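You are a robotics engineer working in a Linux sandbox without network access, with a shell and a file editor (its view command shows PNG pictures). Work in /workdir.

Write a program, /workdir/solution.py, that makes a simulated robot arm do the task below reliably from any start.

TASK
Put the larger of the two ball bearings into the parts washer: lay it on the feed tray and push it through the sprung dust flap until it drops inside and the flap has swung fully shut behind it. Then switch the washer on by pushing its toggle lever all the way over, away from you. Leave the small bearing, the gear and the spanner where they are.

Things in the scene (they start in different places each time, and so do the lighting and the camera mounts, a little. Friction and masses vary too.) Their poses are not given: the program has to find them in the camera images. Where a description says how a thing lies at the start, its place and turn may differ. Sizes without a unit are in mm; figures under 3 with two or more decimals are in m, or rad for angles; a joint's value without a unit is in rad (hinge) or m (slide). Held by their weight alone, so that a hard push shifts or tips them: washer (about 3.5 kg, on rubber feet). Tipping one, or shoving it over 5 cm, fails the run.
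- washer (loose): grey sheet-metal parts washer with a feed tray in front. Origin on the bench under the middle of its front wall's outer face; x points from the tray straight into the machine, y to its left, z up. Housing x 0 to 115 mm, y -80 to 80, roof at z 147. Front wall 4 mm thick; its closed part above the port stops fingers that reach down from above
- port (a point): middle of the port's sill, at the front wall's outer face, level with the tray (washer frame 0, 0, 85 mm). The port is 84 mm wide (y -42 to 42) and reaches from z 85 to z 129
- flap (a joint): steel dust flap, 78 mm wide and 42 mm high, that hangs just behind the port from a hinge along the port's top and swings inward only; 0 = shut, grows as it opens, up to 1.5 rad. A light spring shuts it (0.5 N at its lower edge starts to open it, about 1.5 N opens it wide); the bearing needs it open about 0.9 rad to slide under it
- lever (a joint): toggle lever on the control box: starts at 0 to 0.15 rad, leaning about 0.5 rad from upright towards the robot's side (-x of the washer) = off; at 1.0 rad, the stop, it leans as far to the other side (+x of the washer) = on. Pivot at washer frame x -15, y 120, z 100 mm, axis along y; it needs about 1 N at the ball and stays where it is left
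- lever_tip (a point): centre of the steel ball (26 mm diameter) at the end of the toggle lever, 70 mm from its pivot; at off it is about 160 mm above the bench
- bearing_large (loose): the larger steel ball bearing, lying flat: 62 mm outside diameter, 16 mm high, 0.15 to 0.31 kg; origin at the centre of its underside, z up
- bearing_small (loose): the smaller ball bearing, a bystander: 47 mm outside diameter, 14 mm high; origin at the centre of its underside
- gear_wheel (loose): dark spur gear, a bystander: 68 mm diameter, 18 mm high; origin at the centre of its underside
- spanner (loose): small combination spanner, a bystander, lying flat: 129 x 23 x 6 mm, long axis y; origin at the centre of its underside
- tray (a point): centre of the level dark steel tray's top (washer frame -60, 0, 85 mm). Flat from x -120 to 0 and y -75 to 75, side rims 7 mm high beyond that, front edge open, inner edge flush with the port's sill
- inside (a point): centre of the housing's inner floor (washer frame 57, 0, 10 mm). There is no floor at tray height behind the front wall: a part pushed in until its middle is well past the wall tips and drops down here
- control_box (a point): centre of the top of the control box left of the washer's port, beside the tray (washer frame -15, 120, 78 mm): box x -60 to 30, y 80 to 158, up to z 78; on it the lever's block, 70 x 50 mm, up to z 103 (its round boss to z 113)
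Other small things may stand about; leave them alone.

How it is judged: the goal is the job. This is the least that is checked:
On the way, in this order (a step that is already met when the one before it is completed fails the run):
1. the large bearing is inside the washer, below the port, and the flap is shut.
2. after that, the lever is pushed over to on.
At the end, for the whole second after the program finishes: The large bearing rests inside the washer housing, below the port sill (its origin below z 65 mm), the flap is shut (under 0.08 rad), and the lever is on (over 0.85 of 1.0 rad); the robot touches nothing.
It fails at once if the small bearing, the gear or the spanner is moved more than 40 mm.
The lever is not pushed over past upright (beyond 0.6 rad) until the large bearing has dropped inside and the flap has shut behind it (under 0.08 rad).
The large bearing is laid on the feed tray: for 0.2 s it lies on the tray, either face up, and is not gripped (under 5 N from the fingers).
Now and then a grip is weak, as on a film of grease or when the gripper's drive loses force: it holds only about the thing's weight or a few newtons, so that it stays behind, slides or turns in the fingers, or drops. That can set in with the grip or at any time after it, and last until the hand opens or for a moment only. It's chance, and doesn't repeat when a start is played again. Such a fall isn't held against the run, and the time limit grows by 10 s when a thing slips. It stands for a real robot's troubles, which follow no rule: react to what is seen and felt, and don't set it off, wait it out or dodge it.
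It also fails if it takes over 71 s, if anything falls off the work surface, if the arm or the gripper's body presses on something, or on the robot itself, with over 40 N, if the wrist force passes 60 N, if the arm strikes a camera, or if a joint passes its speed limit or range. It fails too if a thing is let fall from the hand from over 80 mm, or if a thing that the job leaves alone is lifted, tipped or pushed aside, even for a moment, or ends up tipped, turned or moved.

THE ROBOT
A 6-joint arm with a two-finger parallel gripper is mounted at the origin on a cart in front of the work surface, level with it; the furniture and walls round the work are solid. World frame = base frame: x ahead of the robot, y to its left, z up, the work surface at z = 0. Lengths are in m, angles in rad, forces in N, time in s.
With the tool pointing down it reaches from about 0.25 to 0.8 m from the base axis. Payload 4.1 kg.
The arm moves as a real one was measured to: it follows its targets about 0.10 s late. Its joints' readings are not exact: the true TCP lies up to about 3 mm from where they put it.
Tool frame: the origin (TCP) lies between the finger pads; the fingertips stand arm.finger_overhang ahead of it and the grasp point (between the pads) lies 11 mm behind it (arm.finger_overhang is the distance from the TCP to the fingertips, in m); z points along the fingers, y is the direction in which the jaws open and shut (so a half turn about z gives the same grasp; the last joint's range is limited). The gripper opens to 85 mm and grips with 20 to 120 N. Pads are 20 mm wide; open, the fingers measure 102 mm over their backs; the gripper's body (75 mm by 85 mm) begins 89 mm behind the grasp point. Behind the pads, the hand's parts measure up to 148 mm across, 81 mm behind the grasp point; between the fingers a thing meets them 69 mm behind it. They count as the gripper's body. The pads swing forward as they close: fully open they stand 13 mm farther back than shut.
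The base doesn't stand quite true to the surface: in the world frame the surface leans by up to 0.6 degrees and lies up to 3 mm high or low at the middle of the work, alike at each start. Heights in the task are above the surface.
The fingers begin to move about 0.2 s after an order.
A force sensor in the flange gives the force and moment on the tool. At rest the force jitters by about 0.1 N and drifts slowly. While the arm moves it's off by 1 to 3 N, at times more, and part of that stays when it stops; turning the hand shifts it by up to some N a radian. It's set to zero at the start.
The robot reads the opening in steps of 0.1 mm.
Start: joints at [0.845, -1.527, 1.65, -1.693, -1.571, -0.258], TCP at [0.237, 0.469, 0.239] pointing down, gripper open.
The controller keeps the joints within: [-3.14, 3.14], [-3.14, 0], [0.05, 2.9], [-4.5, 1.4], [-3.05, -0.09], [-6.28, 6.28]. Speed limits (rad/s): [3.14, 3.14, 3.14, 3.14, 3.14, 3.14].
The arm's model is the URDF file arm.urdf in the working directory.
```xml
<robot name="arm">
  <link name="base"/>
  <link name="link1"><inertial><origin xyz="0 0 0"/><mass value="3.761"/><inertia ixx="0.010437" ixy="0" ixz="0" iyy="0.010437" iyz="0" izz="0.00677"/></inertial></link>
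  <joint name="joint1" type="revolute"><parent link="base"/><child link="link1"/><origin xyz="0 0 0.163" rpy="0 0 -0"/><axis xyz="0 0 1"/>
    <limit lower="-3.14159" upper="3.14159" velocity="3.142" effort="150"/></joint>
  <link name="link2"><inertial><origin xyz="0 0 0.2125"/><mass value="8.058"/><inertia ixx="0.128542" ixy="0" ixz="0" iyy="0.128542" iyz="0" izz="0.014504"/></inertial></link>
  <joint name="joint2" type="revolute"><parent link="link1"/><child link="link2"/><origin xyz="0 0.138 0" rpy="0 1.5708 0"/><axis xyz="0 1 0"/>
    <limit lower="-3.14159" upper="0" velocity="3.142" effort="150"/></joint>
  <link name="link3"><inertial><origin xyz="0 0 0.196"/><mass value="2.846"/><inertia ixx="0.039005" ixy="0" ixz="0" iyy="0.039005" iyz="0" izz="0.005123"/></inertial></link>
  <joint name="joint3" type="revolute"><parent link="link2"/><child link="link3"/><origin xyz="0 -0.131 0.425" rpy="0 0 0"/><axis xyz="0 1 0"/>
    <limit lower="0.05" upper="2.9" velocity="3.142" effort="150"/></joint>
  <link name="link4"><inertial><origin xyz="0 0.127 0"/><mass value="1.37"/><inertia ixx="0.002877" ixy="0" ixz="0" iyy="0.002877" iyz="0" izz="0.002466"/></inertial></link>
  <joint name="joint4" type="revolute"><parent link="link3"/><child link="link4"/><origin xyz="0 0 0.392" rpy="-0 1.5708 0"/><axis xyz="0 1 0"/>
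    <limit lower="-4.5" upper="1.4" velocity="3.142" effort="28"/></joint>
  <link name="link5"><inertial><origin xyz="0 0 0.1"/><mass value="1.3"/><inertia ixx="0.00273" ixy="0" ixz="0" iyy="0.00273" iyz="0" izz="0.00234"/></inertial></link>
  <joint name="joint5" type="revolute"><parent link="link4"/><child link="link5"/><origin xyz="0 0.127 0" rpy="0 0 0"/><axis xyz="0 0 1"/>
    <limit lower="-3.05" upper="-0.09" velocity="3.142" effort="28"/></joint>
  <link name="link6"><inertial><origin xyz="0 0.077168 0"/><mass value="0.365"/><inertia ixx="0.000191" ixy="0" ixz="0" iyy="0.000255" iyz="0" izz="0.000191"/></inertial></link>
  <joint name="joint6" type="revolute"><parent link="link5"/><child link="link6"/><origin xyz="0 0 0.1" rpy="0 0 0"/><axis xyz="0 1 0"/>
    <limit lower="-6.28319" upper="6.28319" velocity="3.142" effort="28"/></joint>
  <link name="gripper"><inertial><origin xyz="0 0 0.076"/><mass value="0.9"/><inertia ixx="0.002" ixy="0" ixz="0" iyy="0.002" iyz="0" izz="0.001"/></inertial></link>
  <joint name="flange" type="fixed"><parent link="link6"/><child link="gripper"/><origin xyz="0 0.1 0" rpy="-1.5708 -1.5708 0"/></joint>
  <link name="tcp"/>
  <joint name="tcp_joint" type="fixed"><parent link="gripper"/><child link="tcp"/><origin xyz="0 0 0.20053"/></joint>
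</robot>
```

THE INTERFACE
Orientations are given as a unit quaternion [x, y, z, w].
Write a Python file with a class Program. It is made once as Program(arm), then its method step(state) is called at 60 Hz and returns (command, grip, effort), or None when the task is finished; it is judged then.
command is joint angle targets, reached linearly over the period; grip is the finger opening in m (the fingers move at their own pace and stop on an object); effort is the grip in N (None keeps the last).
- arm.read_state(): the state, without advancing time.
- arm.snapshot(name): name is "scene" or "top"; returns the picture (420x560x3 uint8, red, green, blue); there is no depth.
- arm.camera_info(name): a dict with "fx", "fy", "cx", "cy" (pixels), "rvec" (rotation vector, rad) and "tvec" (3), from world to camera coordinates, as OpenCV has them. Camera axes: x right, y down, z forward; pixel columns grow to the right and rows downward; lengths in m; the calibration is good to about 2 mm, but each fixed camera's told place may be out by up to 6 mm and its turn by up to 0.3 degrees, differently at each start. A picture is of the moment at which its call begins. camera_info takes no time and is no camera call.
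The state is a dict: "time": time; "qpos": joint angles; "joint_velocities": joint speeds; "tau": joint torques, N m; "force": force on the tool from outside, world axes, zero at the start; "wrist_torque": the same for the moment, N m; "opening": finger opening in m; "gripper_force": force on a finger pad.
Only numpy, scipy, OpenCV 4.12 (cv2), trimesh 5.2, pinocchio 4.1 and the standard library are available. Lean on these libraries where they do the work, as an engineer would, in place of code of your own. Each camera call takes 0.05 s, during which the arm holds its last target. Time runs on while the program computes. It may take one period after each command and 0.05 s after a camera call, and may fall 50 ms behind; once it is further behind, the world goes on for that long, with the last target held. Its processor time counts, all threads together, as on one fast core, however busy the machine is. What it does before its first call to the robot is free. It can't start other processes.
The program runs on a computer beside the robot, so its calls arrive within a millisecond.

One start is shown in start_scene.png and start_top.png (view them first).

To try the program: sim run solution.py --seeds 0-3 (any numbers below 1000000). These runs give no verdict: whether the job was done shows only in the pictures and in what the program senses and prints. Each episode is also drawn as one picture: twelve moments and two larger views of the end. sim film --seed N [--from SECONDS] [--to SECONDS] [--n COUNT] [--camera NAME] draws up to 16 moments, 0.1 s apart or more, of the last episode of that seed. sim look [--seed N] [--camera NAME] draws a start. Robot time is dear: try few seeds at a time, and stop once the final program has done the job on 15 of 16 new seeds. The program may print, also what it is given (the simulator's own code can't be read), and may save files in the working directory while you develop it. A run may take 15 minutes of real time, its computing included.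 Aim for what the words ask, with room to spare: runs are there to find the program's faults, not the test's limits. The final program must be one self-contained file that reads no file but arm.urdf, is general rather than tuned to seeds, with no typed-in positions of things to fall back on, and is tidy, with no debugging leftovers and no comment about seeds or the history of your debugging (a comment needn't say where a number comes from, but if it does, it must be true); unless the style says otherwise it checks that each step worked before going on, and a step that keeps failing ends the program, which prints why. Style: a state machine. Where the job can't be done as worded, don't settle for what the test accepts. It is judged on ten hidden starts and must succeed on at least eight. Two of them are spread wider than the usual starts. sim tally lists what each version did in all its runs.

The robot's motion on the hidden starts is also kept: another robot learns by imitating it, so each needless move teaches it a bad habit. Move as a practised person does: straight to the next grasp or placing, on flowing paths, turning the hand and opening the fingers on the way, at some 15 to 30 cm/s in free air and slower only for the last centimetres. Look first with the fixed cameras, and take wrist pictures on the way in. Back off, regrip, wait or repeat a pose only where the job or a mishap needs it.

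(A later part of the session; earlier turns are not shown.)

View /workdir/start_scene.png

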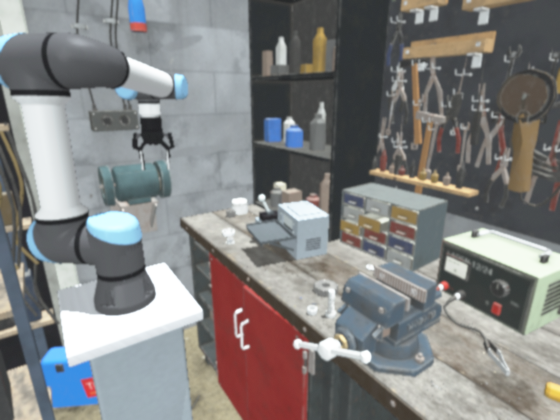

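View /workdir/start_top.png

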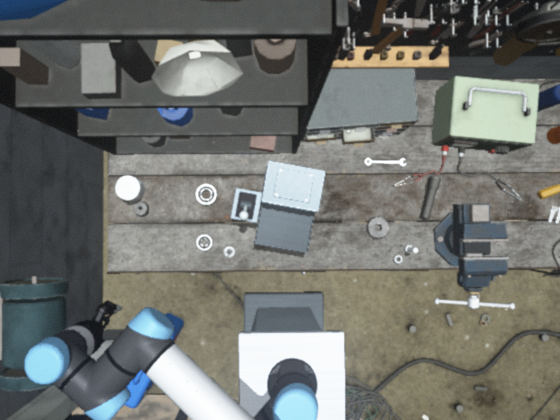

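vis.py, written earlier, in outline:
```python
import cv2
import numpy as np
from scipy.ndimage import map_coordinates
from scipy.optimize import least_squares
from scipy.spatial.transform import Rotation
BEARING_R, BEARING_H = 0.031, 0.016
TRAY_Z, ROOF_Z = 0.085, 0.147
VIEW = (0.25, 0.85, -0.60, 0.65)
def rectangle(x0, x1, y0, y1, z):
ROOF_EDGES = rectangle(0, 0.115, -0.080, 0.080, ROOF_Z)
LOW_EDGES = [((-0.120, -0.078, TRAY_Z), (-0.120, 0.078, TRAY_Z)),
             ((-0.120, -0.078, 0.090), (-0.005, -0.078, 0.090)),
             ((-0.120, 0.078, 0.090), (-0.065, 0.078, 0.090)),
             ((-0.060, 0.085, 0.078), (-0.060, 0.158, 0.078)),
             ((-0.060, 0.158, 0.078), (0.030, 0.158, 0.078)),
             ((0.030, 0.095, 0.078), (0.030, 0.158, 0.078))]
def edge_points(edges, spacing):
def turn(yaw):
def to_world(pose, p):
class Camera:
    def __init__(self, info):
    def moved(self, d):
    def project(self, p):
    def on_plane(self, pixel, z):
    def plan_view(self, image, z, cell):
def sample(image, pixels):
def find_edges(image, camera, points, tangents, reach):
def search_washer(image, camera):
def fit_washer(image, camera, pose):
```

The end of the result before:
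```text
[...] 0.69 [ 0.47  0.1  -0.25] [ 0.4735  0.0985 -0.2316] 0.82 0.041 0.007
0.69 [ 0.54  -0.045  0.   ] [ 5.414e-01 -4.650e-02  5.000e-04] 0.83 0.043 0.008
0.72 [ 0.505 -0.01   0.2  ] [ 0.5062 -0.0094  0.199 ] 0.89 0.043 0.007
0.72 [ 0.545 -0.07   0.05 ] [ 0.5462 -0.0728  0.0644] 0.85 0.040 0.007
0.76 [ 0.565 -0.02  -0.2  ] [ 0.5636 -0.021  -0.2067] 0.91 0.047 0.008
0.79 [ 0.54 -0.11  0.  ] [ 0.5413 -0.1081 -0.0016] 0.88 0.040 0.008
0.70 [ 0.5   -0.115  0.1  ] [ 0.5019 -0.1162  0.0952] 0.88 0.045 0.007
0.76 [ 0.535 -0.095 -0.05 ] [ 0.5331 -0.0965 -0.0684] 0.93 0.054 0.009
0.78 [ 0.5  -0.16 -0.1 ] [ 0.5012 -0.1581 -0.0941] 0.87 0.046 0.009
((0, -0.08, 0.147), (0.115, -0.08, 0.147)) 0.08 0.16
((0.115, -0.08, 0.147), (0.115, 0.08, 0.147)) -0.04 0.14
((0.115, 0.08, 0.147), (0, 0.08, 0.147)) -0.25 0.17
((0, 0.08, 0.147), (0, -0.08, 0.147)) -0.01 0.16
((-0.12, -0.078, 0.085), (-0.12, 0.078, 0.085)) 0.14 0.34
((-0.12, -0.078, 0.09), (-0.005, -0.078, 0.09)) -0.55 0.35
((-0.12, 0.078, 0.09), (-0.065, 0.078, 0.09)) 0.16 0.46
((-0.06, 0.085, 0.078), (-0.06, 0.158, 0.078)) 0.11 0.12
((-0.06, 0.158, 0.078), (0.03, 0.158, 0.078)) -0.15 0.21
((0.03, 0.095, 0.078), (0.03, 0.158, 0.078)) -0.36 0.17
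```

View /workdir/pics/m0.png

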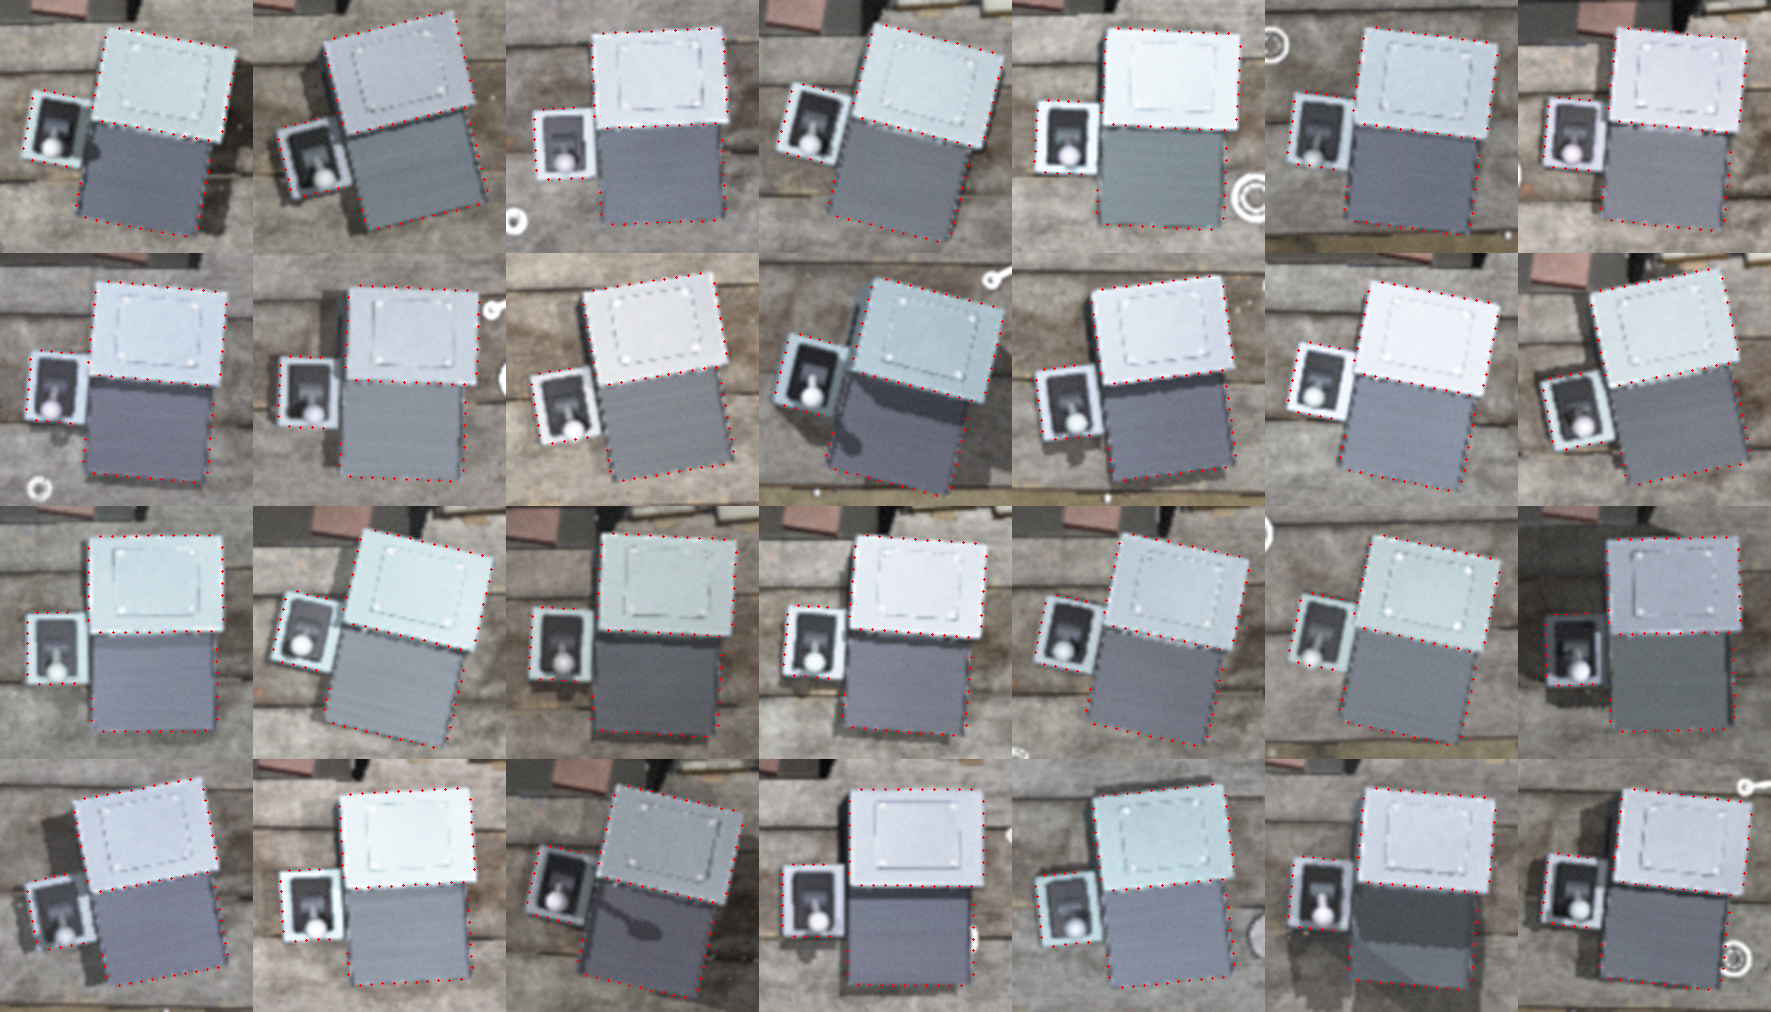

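```bash
cd /workdir; python - <<'E'
import cv2,numpy as np,pickle,glob
fs=sorted(glob.glob('data/cap*'))
rows=[]
for k in (24,27,25):
    d=pickle.load(open(fs[k],'rb'))
    rows.append(np.hstack([cv2.resize(d['top'][0][150:280,110:440,::-1],None,fx=3.5,fy=3.5,interpolation=cv2.INTER_CUBIC),cv2.resize(d['scene'][0][180:310,200:380,::-1],None,fx=3.5,fy=3.5,interpolation=cv2.INTER_CUBIC)]))
cv2.imwrite('pics/z0.png',np.vstack(rows))
E
```

View /workdir/pics/z0.png

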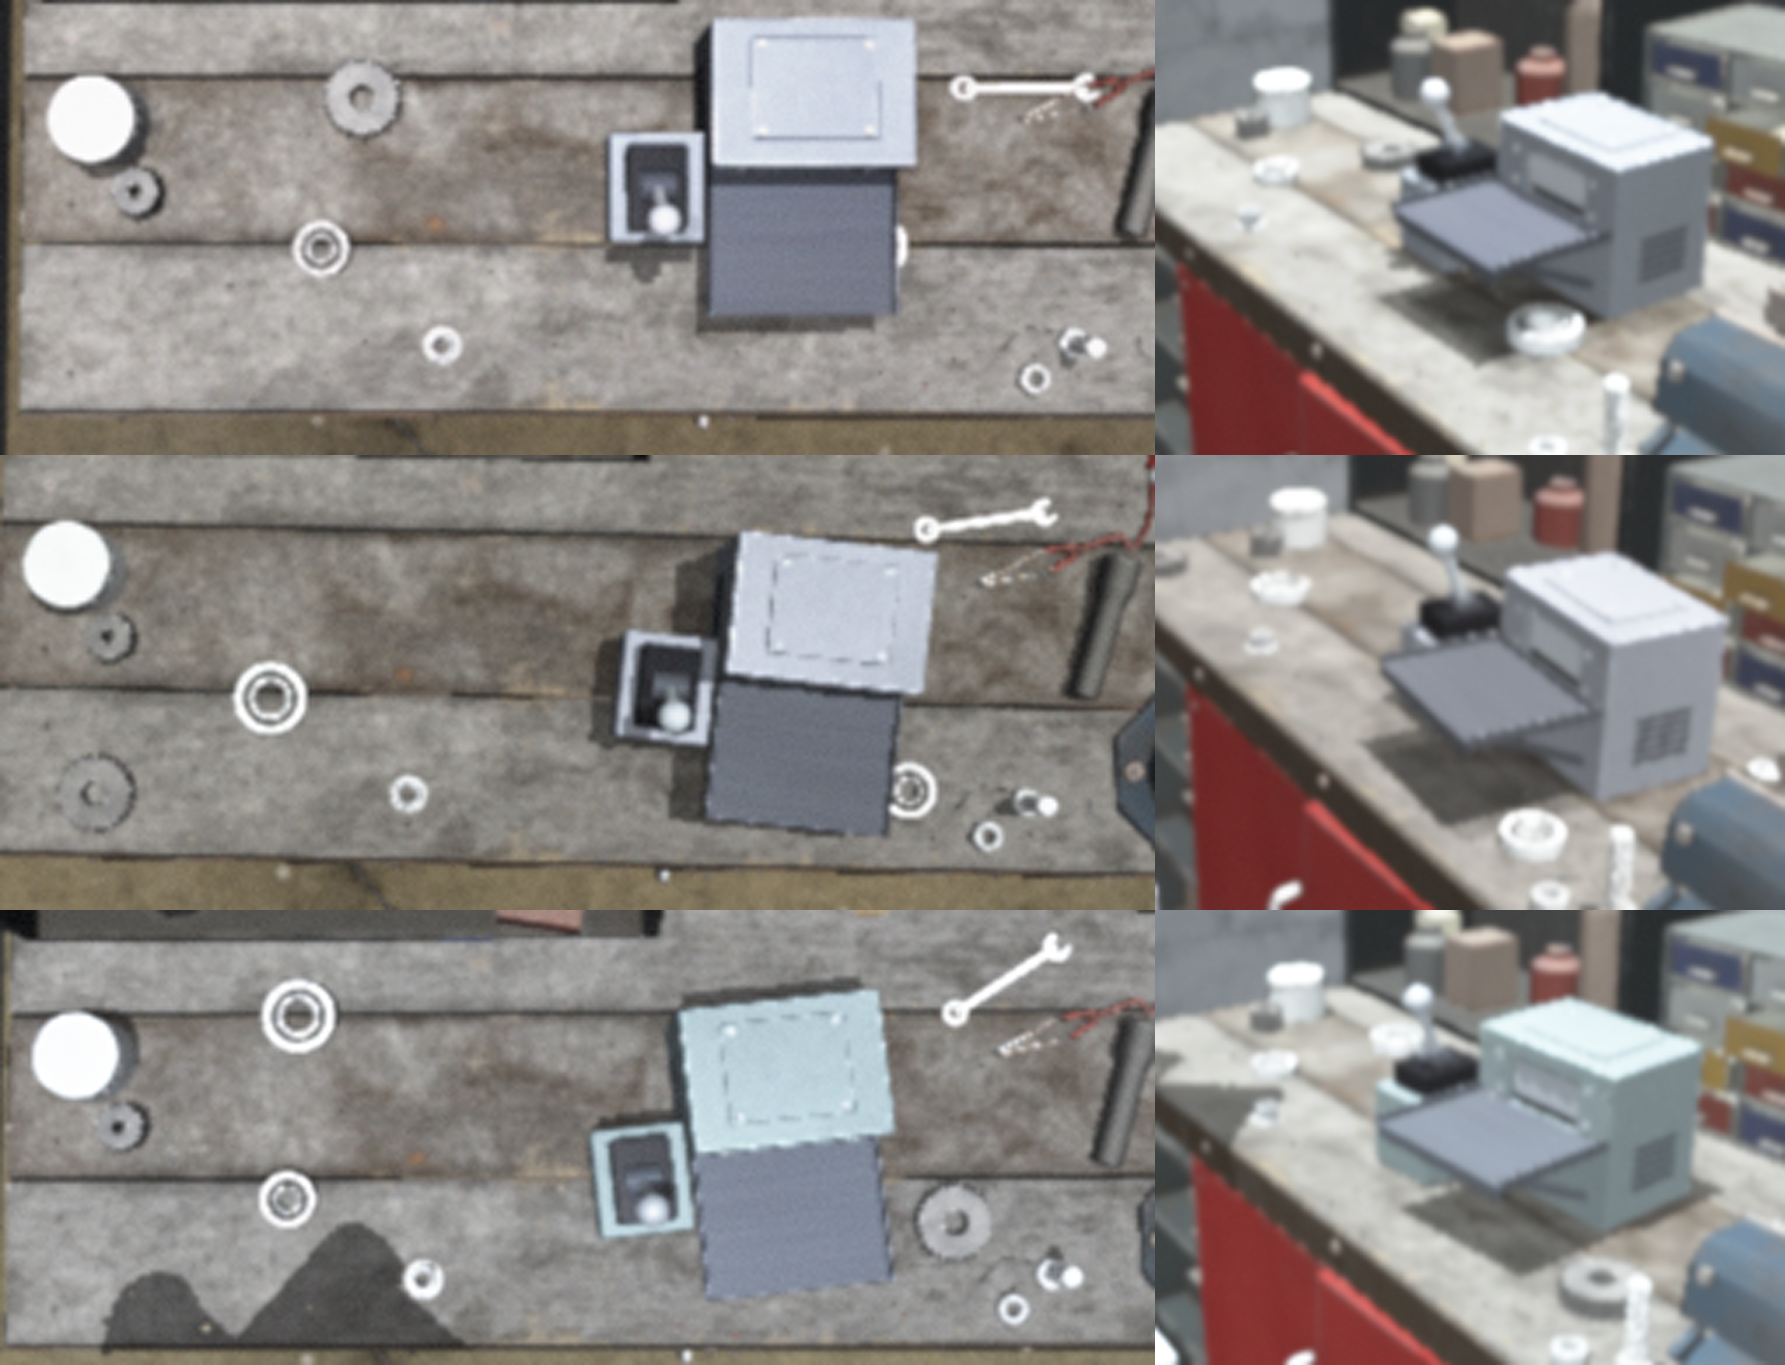

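```bash
cd /workdir; cat > t2.py <<'E'
from vis import *
import pickle,glob,time
import pinocchio as pin
np.set_printoptions(suppress=True,precision=2,linewidth=160)
m=pin.buildModelFromUrdf('arm.urdf');D=m.createData()
def blue_blobs(im):
    f=im.astype(np.float32);r,g,b=f[...,0],f[...,1],f[...,2]
    mask=((b-r>0.2*b)&(b-r>22)&(g>0.74*b)&(g<0.96*b)&(b>90)).astype(np.uint8)
    n,lab,st,cen=cv2.connectedComponentsWithStats(mask)
    return mask,[(cen[i],st[i,4]) for i in range(1,n) if st[i,4]>60]
def circ(im,c,p,r,z):
    a=np.linspace(0,2*np.pi,32,endpoint=False);u=np.c_[np.cos(a),np.sin(a),0*a];t=np.c_[-np.sin(a),np.cos(a),0*a]
    x=np.r_[p,r]
    for reach in (4,2,1.5):
        P=lambda x:u*x[2]+[x[0],x[1],z]
        s,n,g=find_edges(im,c,P(x),t,reach)
        x=least_squares(lambda x:((c.project(P(x))-s)*n).sum(1)[g],x,loss='soft_l1',f_scale=.3,x_scale=.003).x
    return x
if __name__=='__main__':
  T=[];out=[]
  for f in sorted(glob.glob('data/cap*')):
    d=pickle.load(open(f,'rb')); c=Camera(d['top'][1]);im=d['top'][0].astype(np.float32)
    mask,B=blue_blobs(d['top'][0]);ms,Bs=blue_blobs(d['scene'][0])
    T.append(np.vstack([mask[280:,:340],ms[20:300,:340]])*255)
    # jar, nut by centroid of brightness
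    res=[]
    for p,r,z in (((0.59,0.495),.036,.06),((.395,.2),.016,.012),((.36,-.31),.011,.008)):
        v=c.plan_view(im.mean(2),z,.001); i,j=int((p[0]-VIEW[0])*1000),int((p[1]-VIEW[2])*1000)
        k=np.zeros((int(r*2000)+17,)*2,np.float32);cv2.circle(k,(k.shape[0]//2,)*2,int(r*1000),1,-1)
        if r<.03: cv2.circle(k,(k.shape[0]//2,)*2,int(r*450),0,-1)
        h=k.shape[0]//2+25
        s=cv2.matchTemplate(v[i-h:i+h+1,j-h:j+h+1],k,cv2.TM_CCOEFF_NORMED);_,mx,_,(b,a)=cv2.minMaxLoc(s)
        res+=[i+a-25+250,j+b-25-600]
    for px,z in (((48,360),.59),((150,325),.54),((105,402),.54)):
        cc=min(B,key=lambda b:np.linalg.norm(b[0]-px));res+=list(c.on_plane(cc[0],z)[:2]*1000)+[cc[1]]
    out.append(res)
  out=np.array(out);print(out.mean(0));print((out-out.mean(0)).round(1));print(out.std(0))
  cv2.imwrite('pics/m0.png',cv2.resize(np.vstack([np.hstack(T[i*7:i*7+7]) for i in range(4)]),None,fx=.7,fy=.7))
E
python t2.py
```

View /workdir/pics/m0.png

```text
[ 589.11  479.93  390.86  187.86  369.29 -324.29  247.95  469.85 2040.07  292.55  289.32  864.54  140.31  368.98  632.04]
[[    5.9     2.1    11.1     3.1     4.7     1.3    -7.6    -2.4  -654.1     2.3     3.8  -117.5     1.1     3.9     8. ]
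 [   -3.1     5.1   -20.9   -10.9    -3.3     6.3   -10.4    -4.   -293.1    -2.5     2.6   165.5    -4.3     4.9    84. ]
 [   -0.1    -5.9     6.1    -6.9     0.7    -7.7     8.3     2.9   736.9     1.     -5.3    59.5    -2.1    -3.2    54. ]
 [    5.9     0.1    10.1     0.1     2.7     0.3    12.      5.6   382.9     5.2    -0.5   161.5     5.5     1.2    14. ]
 [   -3.1    -0.9     1.1     1.1    -6.3     2.3    10.7    -1.9  -671.1    -2.5     3.3  -173.5    13.7   -15.9  -383. ]
 [    1.9    -0.9   -14.9     1.1     3.7    -1.7   -12.4    -9.   -441.1    -3.      0.5   -19.5    -0.6    -2.7     9. ]
 [    0.9    -1.9     6.1    -0.9    -1.3    -0.7     5.3     5.3  -231.1     1.1     1.   -229.5     0.7     0.4   -61. ]
 [   -0.1    -2.9     7.1    -4.9     1.7    -5.7    -9.8   -10.5  -439.1    -1.3    -1.1   -65.5    -3.1    -1.3    57. ]
 [    0.9     1.1     6.1     1.1     0.7     2.3     7.9     7.    831.9     1.6    -2.1    79.5    -0.2     0.7    61. ]
 [   -0.1    -1.9     5.1    -2.9    -1.3    -3.7     9.2    16.1   -45.1    -0.2    -0.4  -206.5     0.9    -2.8  -106. ]
 [   -8.1    -1.9    -0.9    -1.9    -6.3    -1.7   -13.5    -9.2  -265.1    -5.3    -2.5   151.5    -2.6    -3.    -60. ]
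 [    8.9     1.1    14.1     1.1     6.7     1.3    -1.     -4.3  -359.1     9.1     0.3   -41.5     7.2     3.5    68. ]
 [    1.9     3.1   -20.9    -4.9    -0.3     4.3    -8.8    -4.3  -336.1     1.4     1.3     6.5     0.      4.2    56. ]
 [   -3.1     5.1     3.1     4.1    -0.3     3.3     1.4     9.5   948.9    -1.6     2.9    87.5     5.9    -3.5  -188. ]
 [    4.9     1.1   -20.9    -4.9     3.7     0.3    11.4     4.    571.9     3.      0.4   149.5     0.9     3.     91. ]
 [   -1.1     3.1     4.1     2.1    -0.3     1.3     2.5     1.1   257.9     1.5    -0.9     0.5    -1.1     1.5   -15. ]
 [   -5.1     1.1     1.1     2.1    -5.3     2.3   -11.8    -5.8  -341.1    -6.      3.6    -2.5    -5.2     2.5    38. ]
 [   -3.1    -5.9     3.1    -5.9    -2.3    -7.7   -10.3    -7.5  -461.1    -1.4    -6.2   -64.5    -3.9    -3.6   -18. ]
 [    1.9     3.1     8.1     4.1     2.7     6.3     2.2    -1.1  -176.1     4.3     0.4    49.5     3.3     2.8    62. ]
 [    2.9     5.1   -20.9    -0.9     5.7     6.3     6.4     6.3   356.9     1.5     5.1   -58.5     2.7     4.1    68. ]
 [   -3.1    -8.9    29.1     0.1    -1.3   -10.7     7.     -7.6   436.9    -2.1    -7.9   123.5    -2.3    -6.9    22. ]
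 [    5.9     6.1   -19.9    -1.9     4.7     3.3     9.4    10.    669.9     2.6     3.4   111.5     0.5     6.2    64. ]
 [   -0.1    -1.9     5.1    -2.9    -2.3    -2.7    14.9    11.   -108.1    -0.7    -2.4  -127.5    -2.     -1.8   -94. ]
 [    2.9    -3.9     8.1    -2.9     0.7    -1.7    -8.1    -7.5  -571.1     0.2     0.4  -110.5    -0.7     0.5    13. ]
 [   -6.1     7.1     1.1     6.1    -3.3     7.3    -7.5    -7.5 -1184.1    -4.8     7.5  -194.5    -7.1     5.9   -44. ]
 [   -5.1     3.1     0.1     3.1    -7.3     4.3    -5.6     1.3    43.9    -4.3     1.7    79.5    -5.5     4.9    87. ]
 [   -6.1    -4.9   -20.9    27.1    -2.3    -2.7     3.5    13.3  1769.9    -2.6    -5.4   116.5    -3.9    -3.8    66. ]
 [    2.9    -4.9     9.1    -4.9     4.7    -5.7    -5.4   -10.5  -432.1     3.7    -3.6    70.5     2.2    -1.8    48. ]]
[  4.17   4.01  12.74   6.46   3.75   4.58   8.78   7.64 614.79   3.37   3.51 118.15   4.3    4.61  98.95]
```

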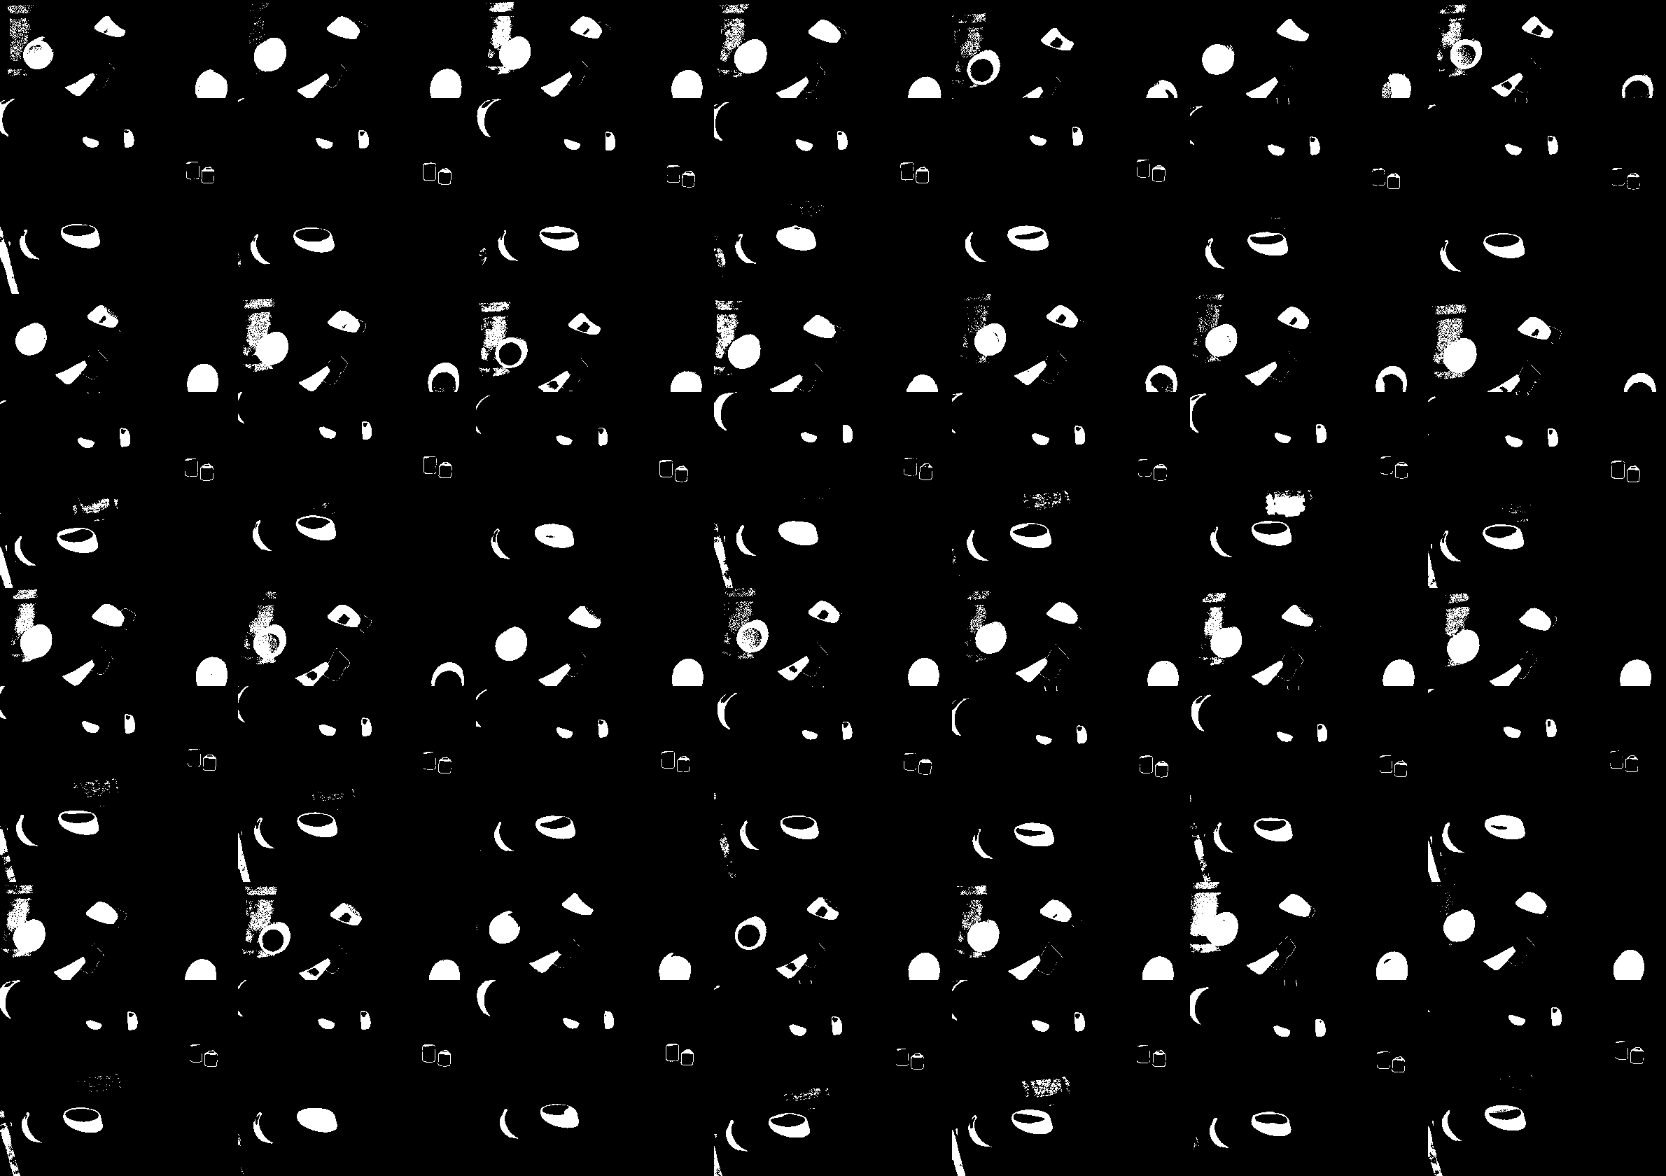

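```bash
cd /workdir; cat > t3.py <<'E'
from vis import *
import pickle,glob,time
import pinocchio as pin
np.set_printoptions(suppress=True,precision=2,linewidth=160)
m=pin.buildModelFromUrdf('arm.urdf');D=m.createData()
A=np.linspace(0,2*np.pi,40,endpoint=False);U=np.c_[np.cos(A),np.sin(A),0*A];TN=np.c_[-np.sin(A),np.cos(A),0*A]
def outline(c,base,rings):
    # vertical-axis solid of revolution
    view=base-c.centre; view=view/ -view[2]
    sup=np.array([r+h*(U[:,:2]@view[:2]) for h,r in rings]); k=sup.argmax(0); hr=np.array(rings)[k]
    return base+U*hr[:,1:]+hr[:,:1]*[0,0,1]
def edges(im,c,P,reach):
    px=c.project(P);al=c.project(P+1e-3*U)-px;n=al/np.linalg.norm(al,axis=1,keepdims=True)
    st=np.arange(-reach-.5,reach+.51,.125);L=px[:,None]+st[None,:,None]*n[:,None]
    pr=np.mean([sample(im,L+k*n[:,None,::-1]*[1,-1]) for k in(-1,0,1)],0);sl=pr[:,:-8]-pr[:,8:];b=sl.argmax(1)
    g=(b>0)&(b<sl.shape[1]-1)&(sl.max(1)>8)&(px[:,1]<412)&(px[:,0]>8)
    return px+st[4:-4][b,None]*n,n,g
data=[]
rings=[[(.052,.033),(.032,.039)],[(.068,.05),(.045,.058)]]
for f in sorted(glob.glob('data/cap*')):
    d=pickle.load(open(f,'rb')); c=Camera(d['top'][1]);im=d['top'][0].astype(np.float32)
    pin.framesForwardKinematics(m,D,d['state']['qpos']);B=[D.oMf[m.getFrameId(n)].translation.copy() for n in('link6','link1')]
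    lm=[]
    for p,r,z in (((0.589,0.48),.036,.06),((.369,-.324),.011,.008),((.397,.188),.016,.012)):
        v=c.plan_view(im.mean(2),z,.0005); i,j=int((p[0]-VIEW[0])*2000),int((p[1]-VIEW[2])*2000)
        k=np.zeros((int(r*4000)+33,)*2,np.float32);cv2.circle(k,(k.shape[0]//2,)*2,int(r*2000),1,-1)
        if r<.03: cv2.circle(k,(k.shape[0]//2,)*2,int(r*900),0,-1)
        h=k.shape[0]//2+28
        s=cv2.matchTemplate(v[i-h:i+h+1,j-h:j+h+1],k,cv2.TM_CCOEFF_NORMED);_,mx,_,(b,a)=cv2.minMaxLoc(s)
        lm.append((c.project([(i+a-28)/2000+.25,(j+b-28)/2000-.6,z]),z))
    data.append((c,im[...,2]-im[...,0],B,lm,d['top'][0]))
SIG=np.r_[[.003]*3,[.0025]*3]
def calib(c,im,B,rings,use):
    x=np.zeros(6)
    for reach in(6,2.5):
        cc=c.moved(x*SIG);P=[outline(cc,b,r) for b,r in zip(B,rings)];E=[edges(im,cc,p,reach) for p in P]
        def res(x):
            cc=c.moved(x*SIG);return np.concatenate([((cc.project(P[k])-E[k][0])*E[k][1]).sum(1)[E[k][2]]/1.0 for k in use]+[x*.5])
        x=least_squares(res,x,loss='soft_l1',f_scale=.5).x
    return x,E
for it in range(4):
    R=[calib(c,im,B,rings,(0,1)) for c,im,B,*_ in data]
    for k in (0,1):
        def res(v):
            return np.concatenate([((c.project(outline(c,B[k],v.reshape(2,2)))-E[k][0])*E[k][1]).sum(1)[E[k][2]] for (c,im,B,*_),(x,E) in zip(data,R)])
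        def res2(v):
            o=[];mean=np.mean([x for x,_ in R],0)
            for (c,im,B,*_),(x,E) in zip(data,R):
                c=c.moved((x-mean)*SIG);o.append(((c.project(outline(c,B[k],v.reshape(2,2)))-E[k][0])*E[k][1]).sum(1)[E[k][2]])
            return np.concatenate(o+[(v-np.ravel(rings[k]))*300])
        f=least_squares(res2,np.ravel(rings[k]),loss='soft_l1',f_scale=.5,x_scale=.003);rings[k]=f.x.reshape(2,2);print(k,f.x*1000,np.median(abs(f.fun)))
for use in((),(0,),(0,1)):
    L=[];X=[]
    for c,im,B,lm,_ in data:
        x=calib(c,im,B,rings,use)[0];cc=c.moved(x*SIG);X.append(x)
        L.append(np.concatenate([cc.on_plane(p,z)[:2] for p,z in lm])*1000)
    L=np.array(L);print(use,np.median(L,0),L.std(0),abs(L-L.mean(0)).max(0),np.mean(X,0),np.std(X,0))
T=[]
for (c,im,B,lm,raw),(x,E) in list(zip(data,R))[:12]:
    v=cv2.resize(raw[300:420,0:340,::-1],None,fx=3,fy=3,interpolation=cv2.INTER_CUBIC);cc=c.moved(x*SIG)
    for k in(0,1):
        for pt in cc.project(outline(cc,B[k],rings[k])):cv2.circle(v,tuple(np.rint((pt-[0,300]+.5)*3-.5).astype(int)),1,(0,0,255),-1)
        for pt in E[k][0][E[k][2]]:cv2.circle(v,tuple(np.rint((pt-[0,300]+.5)*3-.5).astype(int)),1,(0,255,0),-1)
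    T.append(np.hstack([v[:,:290],v[:,760:]]))
cv2.imwrite('pics/m0.png',np.vstack([np.hstack(T[i*3:i*3+3]) for i in range(4)]))
E
python t3.py
```

View /workdir/pics/m0.png

```text
0 [50.66 35.08 29.3  38.14] 0.5893284719553236
1 [67.96 49.84 22.13 58.42] 0.46874149824784533
0 [49.7  35.61 27.75 38.05] 0.6566974493299527
1 [67.96 49.84 18.27 58.36] 0.4683077099901278
0 [49.75 35.57 27.25 38.11] 0.6721745971258831
1 [67.95 49.77 17.5  58.31] 0.450995670514594
0 [49.75 35.57 27.25 38.12] 0.6730662137791962
1 [67.95 49.77 17.7  58.27] 0.44714244374277956
() [ 589.5   480.25  369.   -323.5   396.25  188.  ] [4.14 4.07 3.84 4.6  7.06 5.75] [ 8.89  9.29  7.25 10.73 14.54 14.43] [0. 0. 0. 0. 0. 0.] [0. 0. 0. 0. 0. 0.]
(0,) [ 590.17  480.25  370.68 -324.62  397.35  187.65] [2.04 1.42 2.51 3.02 7.07 6.74] [ 3.73  2.86  5.9   6.85 17.09 17.29] [ 0.18 -0.04  0.33 -0.07  0.25  0.04] [0.64 0.74 1.   0.41 0.42 0.2 ]
(0, 1) [ 589.92  478.33  366.99 -325.66  395.76  186.82] [2.15 3.7  6.44 2.95 7.73 6.51] [ 3.71 10.86 17.    9.07 19.11 15.83] [ 0.24  0.09  0.37  0.22 -0.04  0.42] [0.73 0.65 0.92 0.99 1.27 2.55]
```

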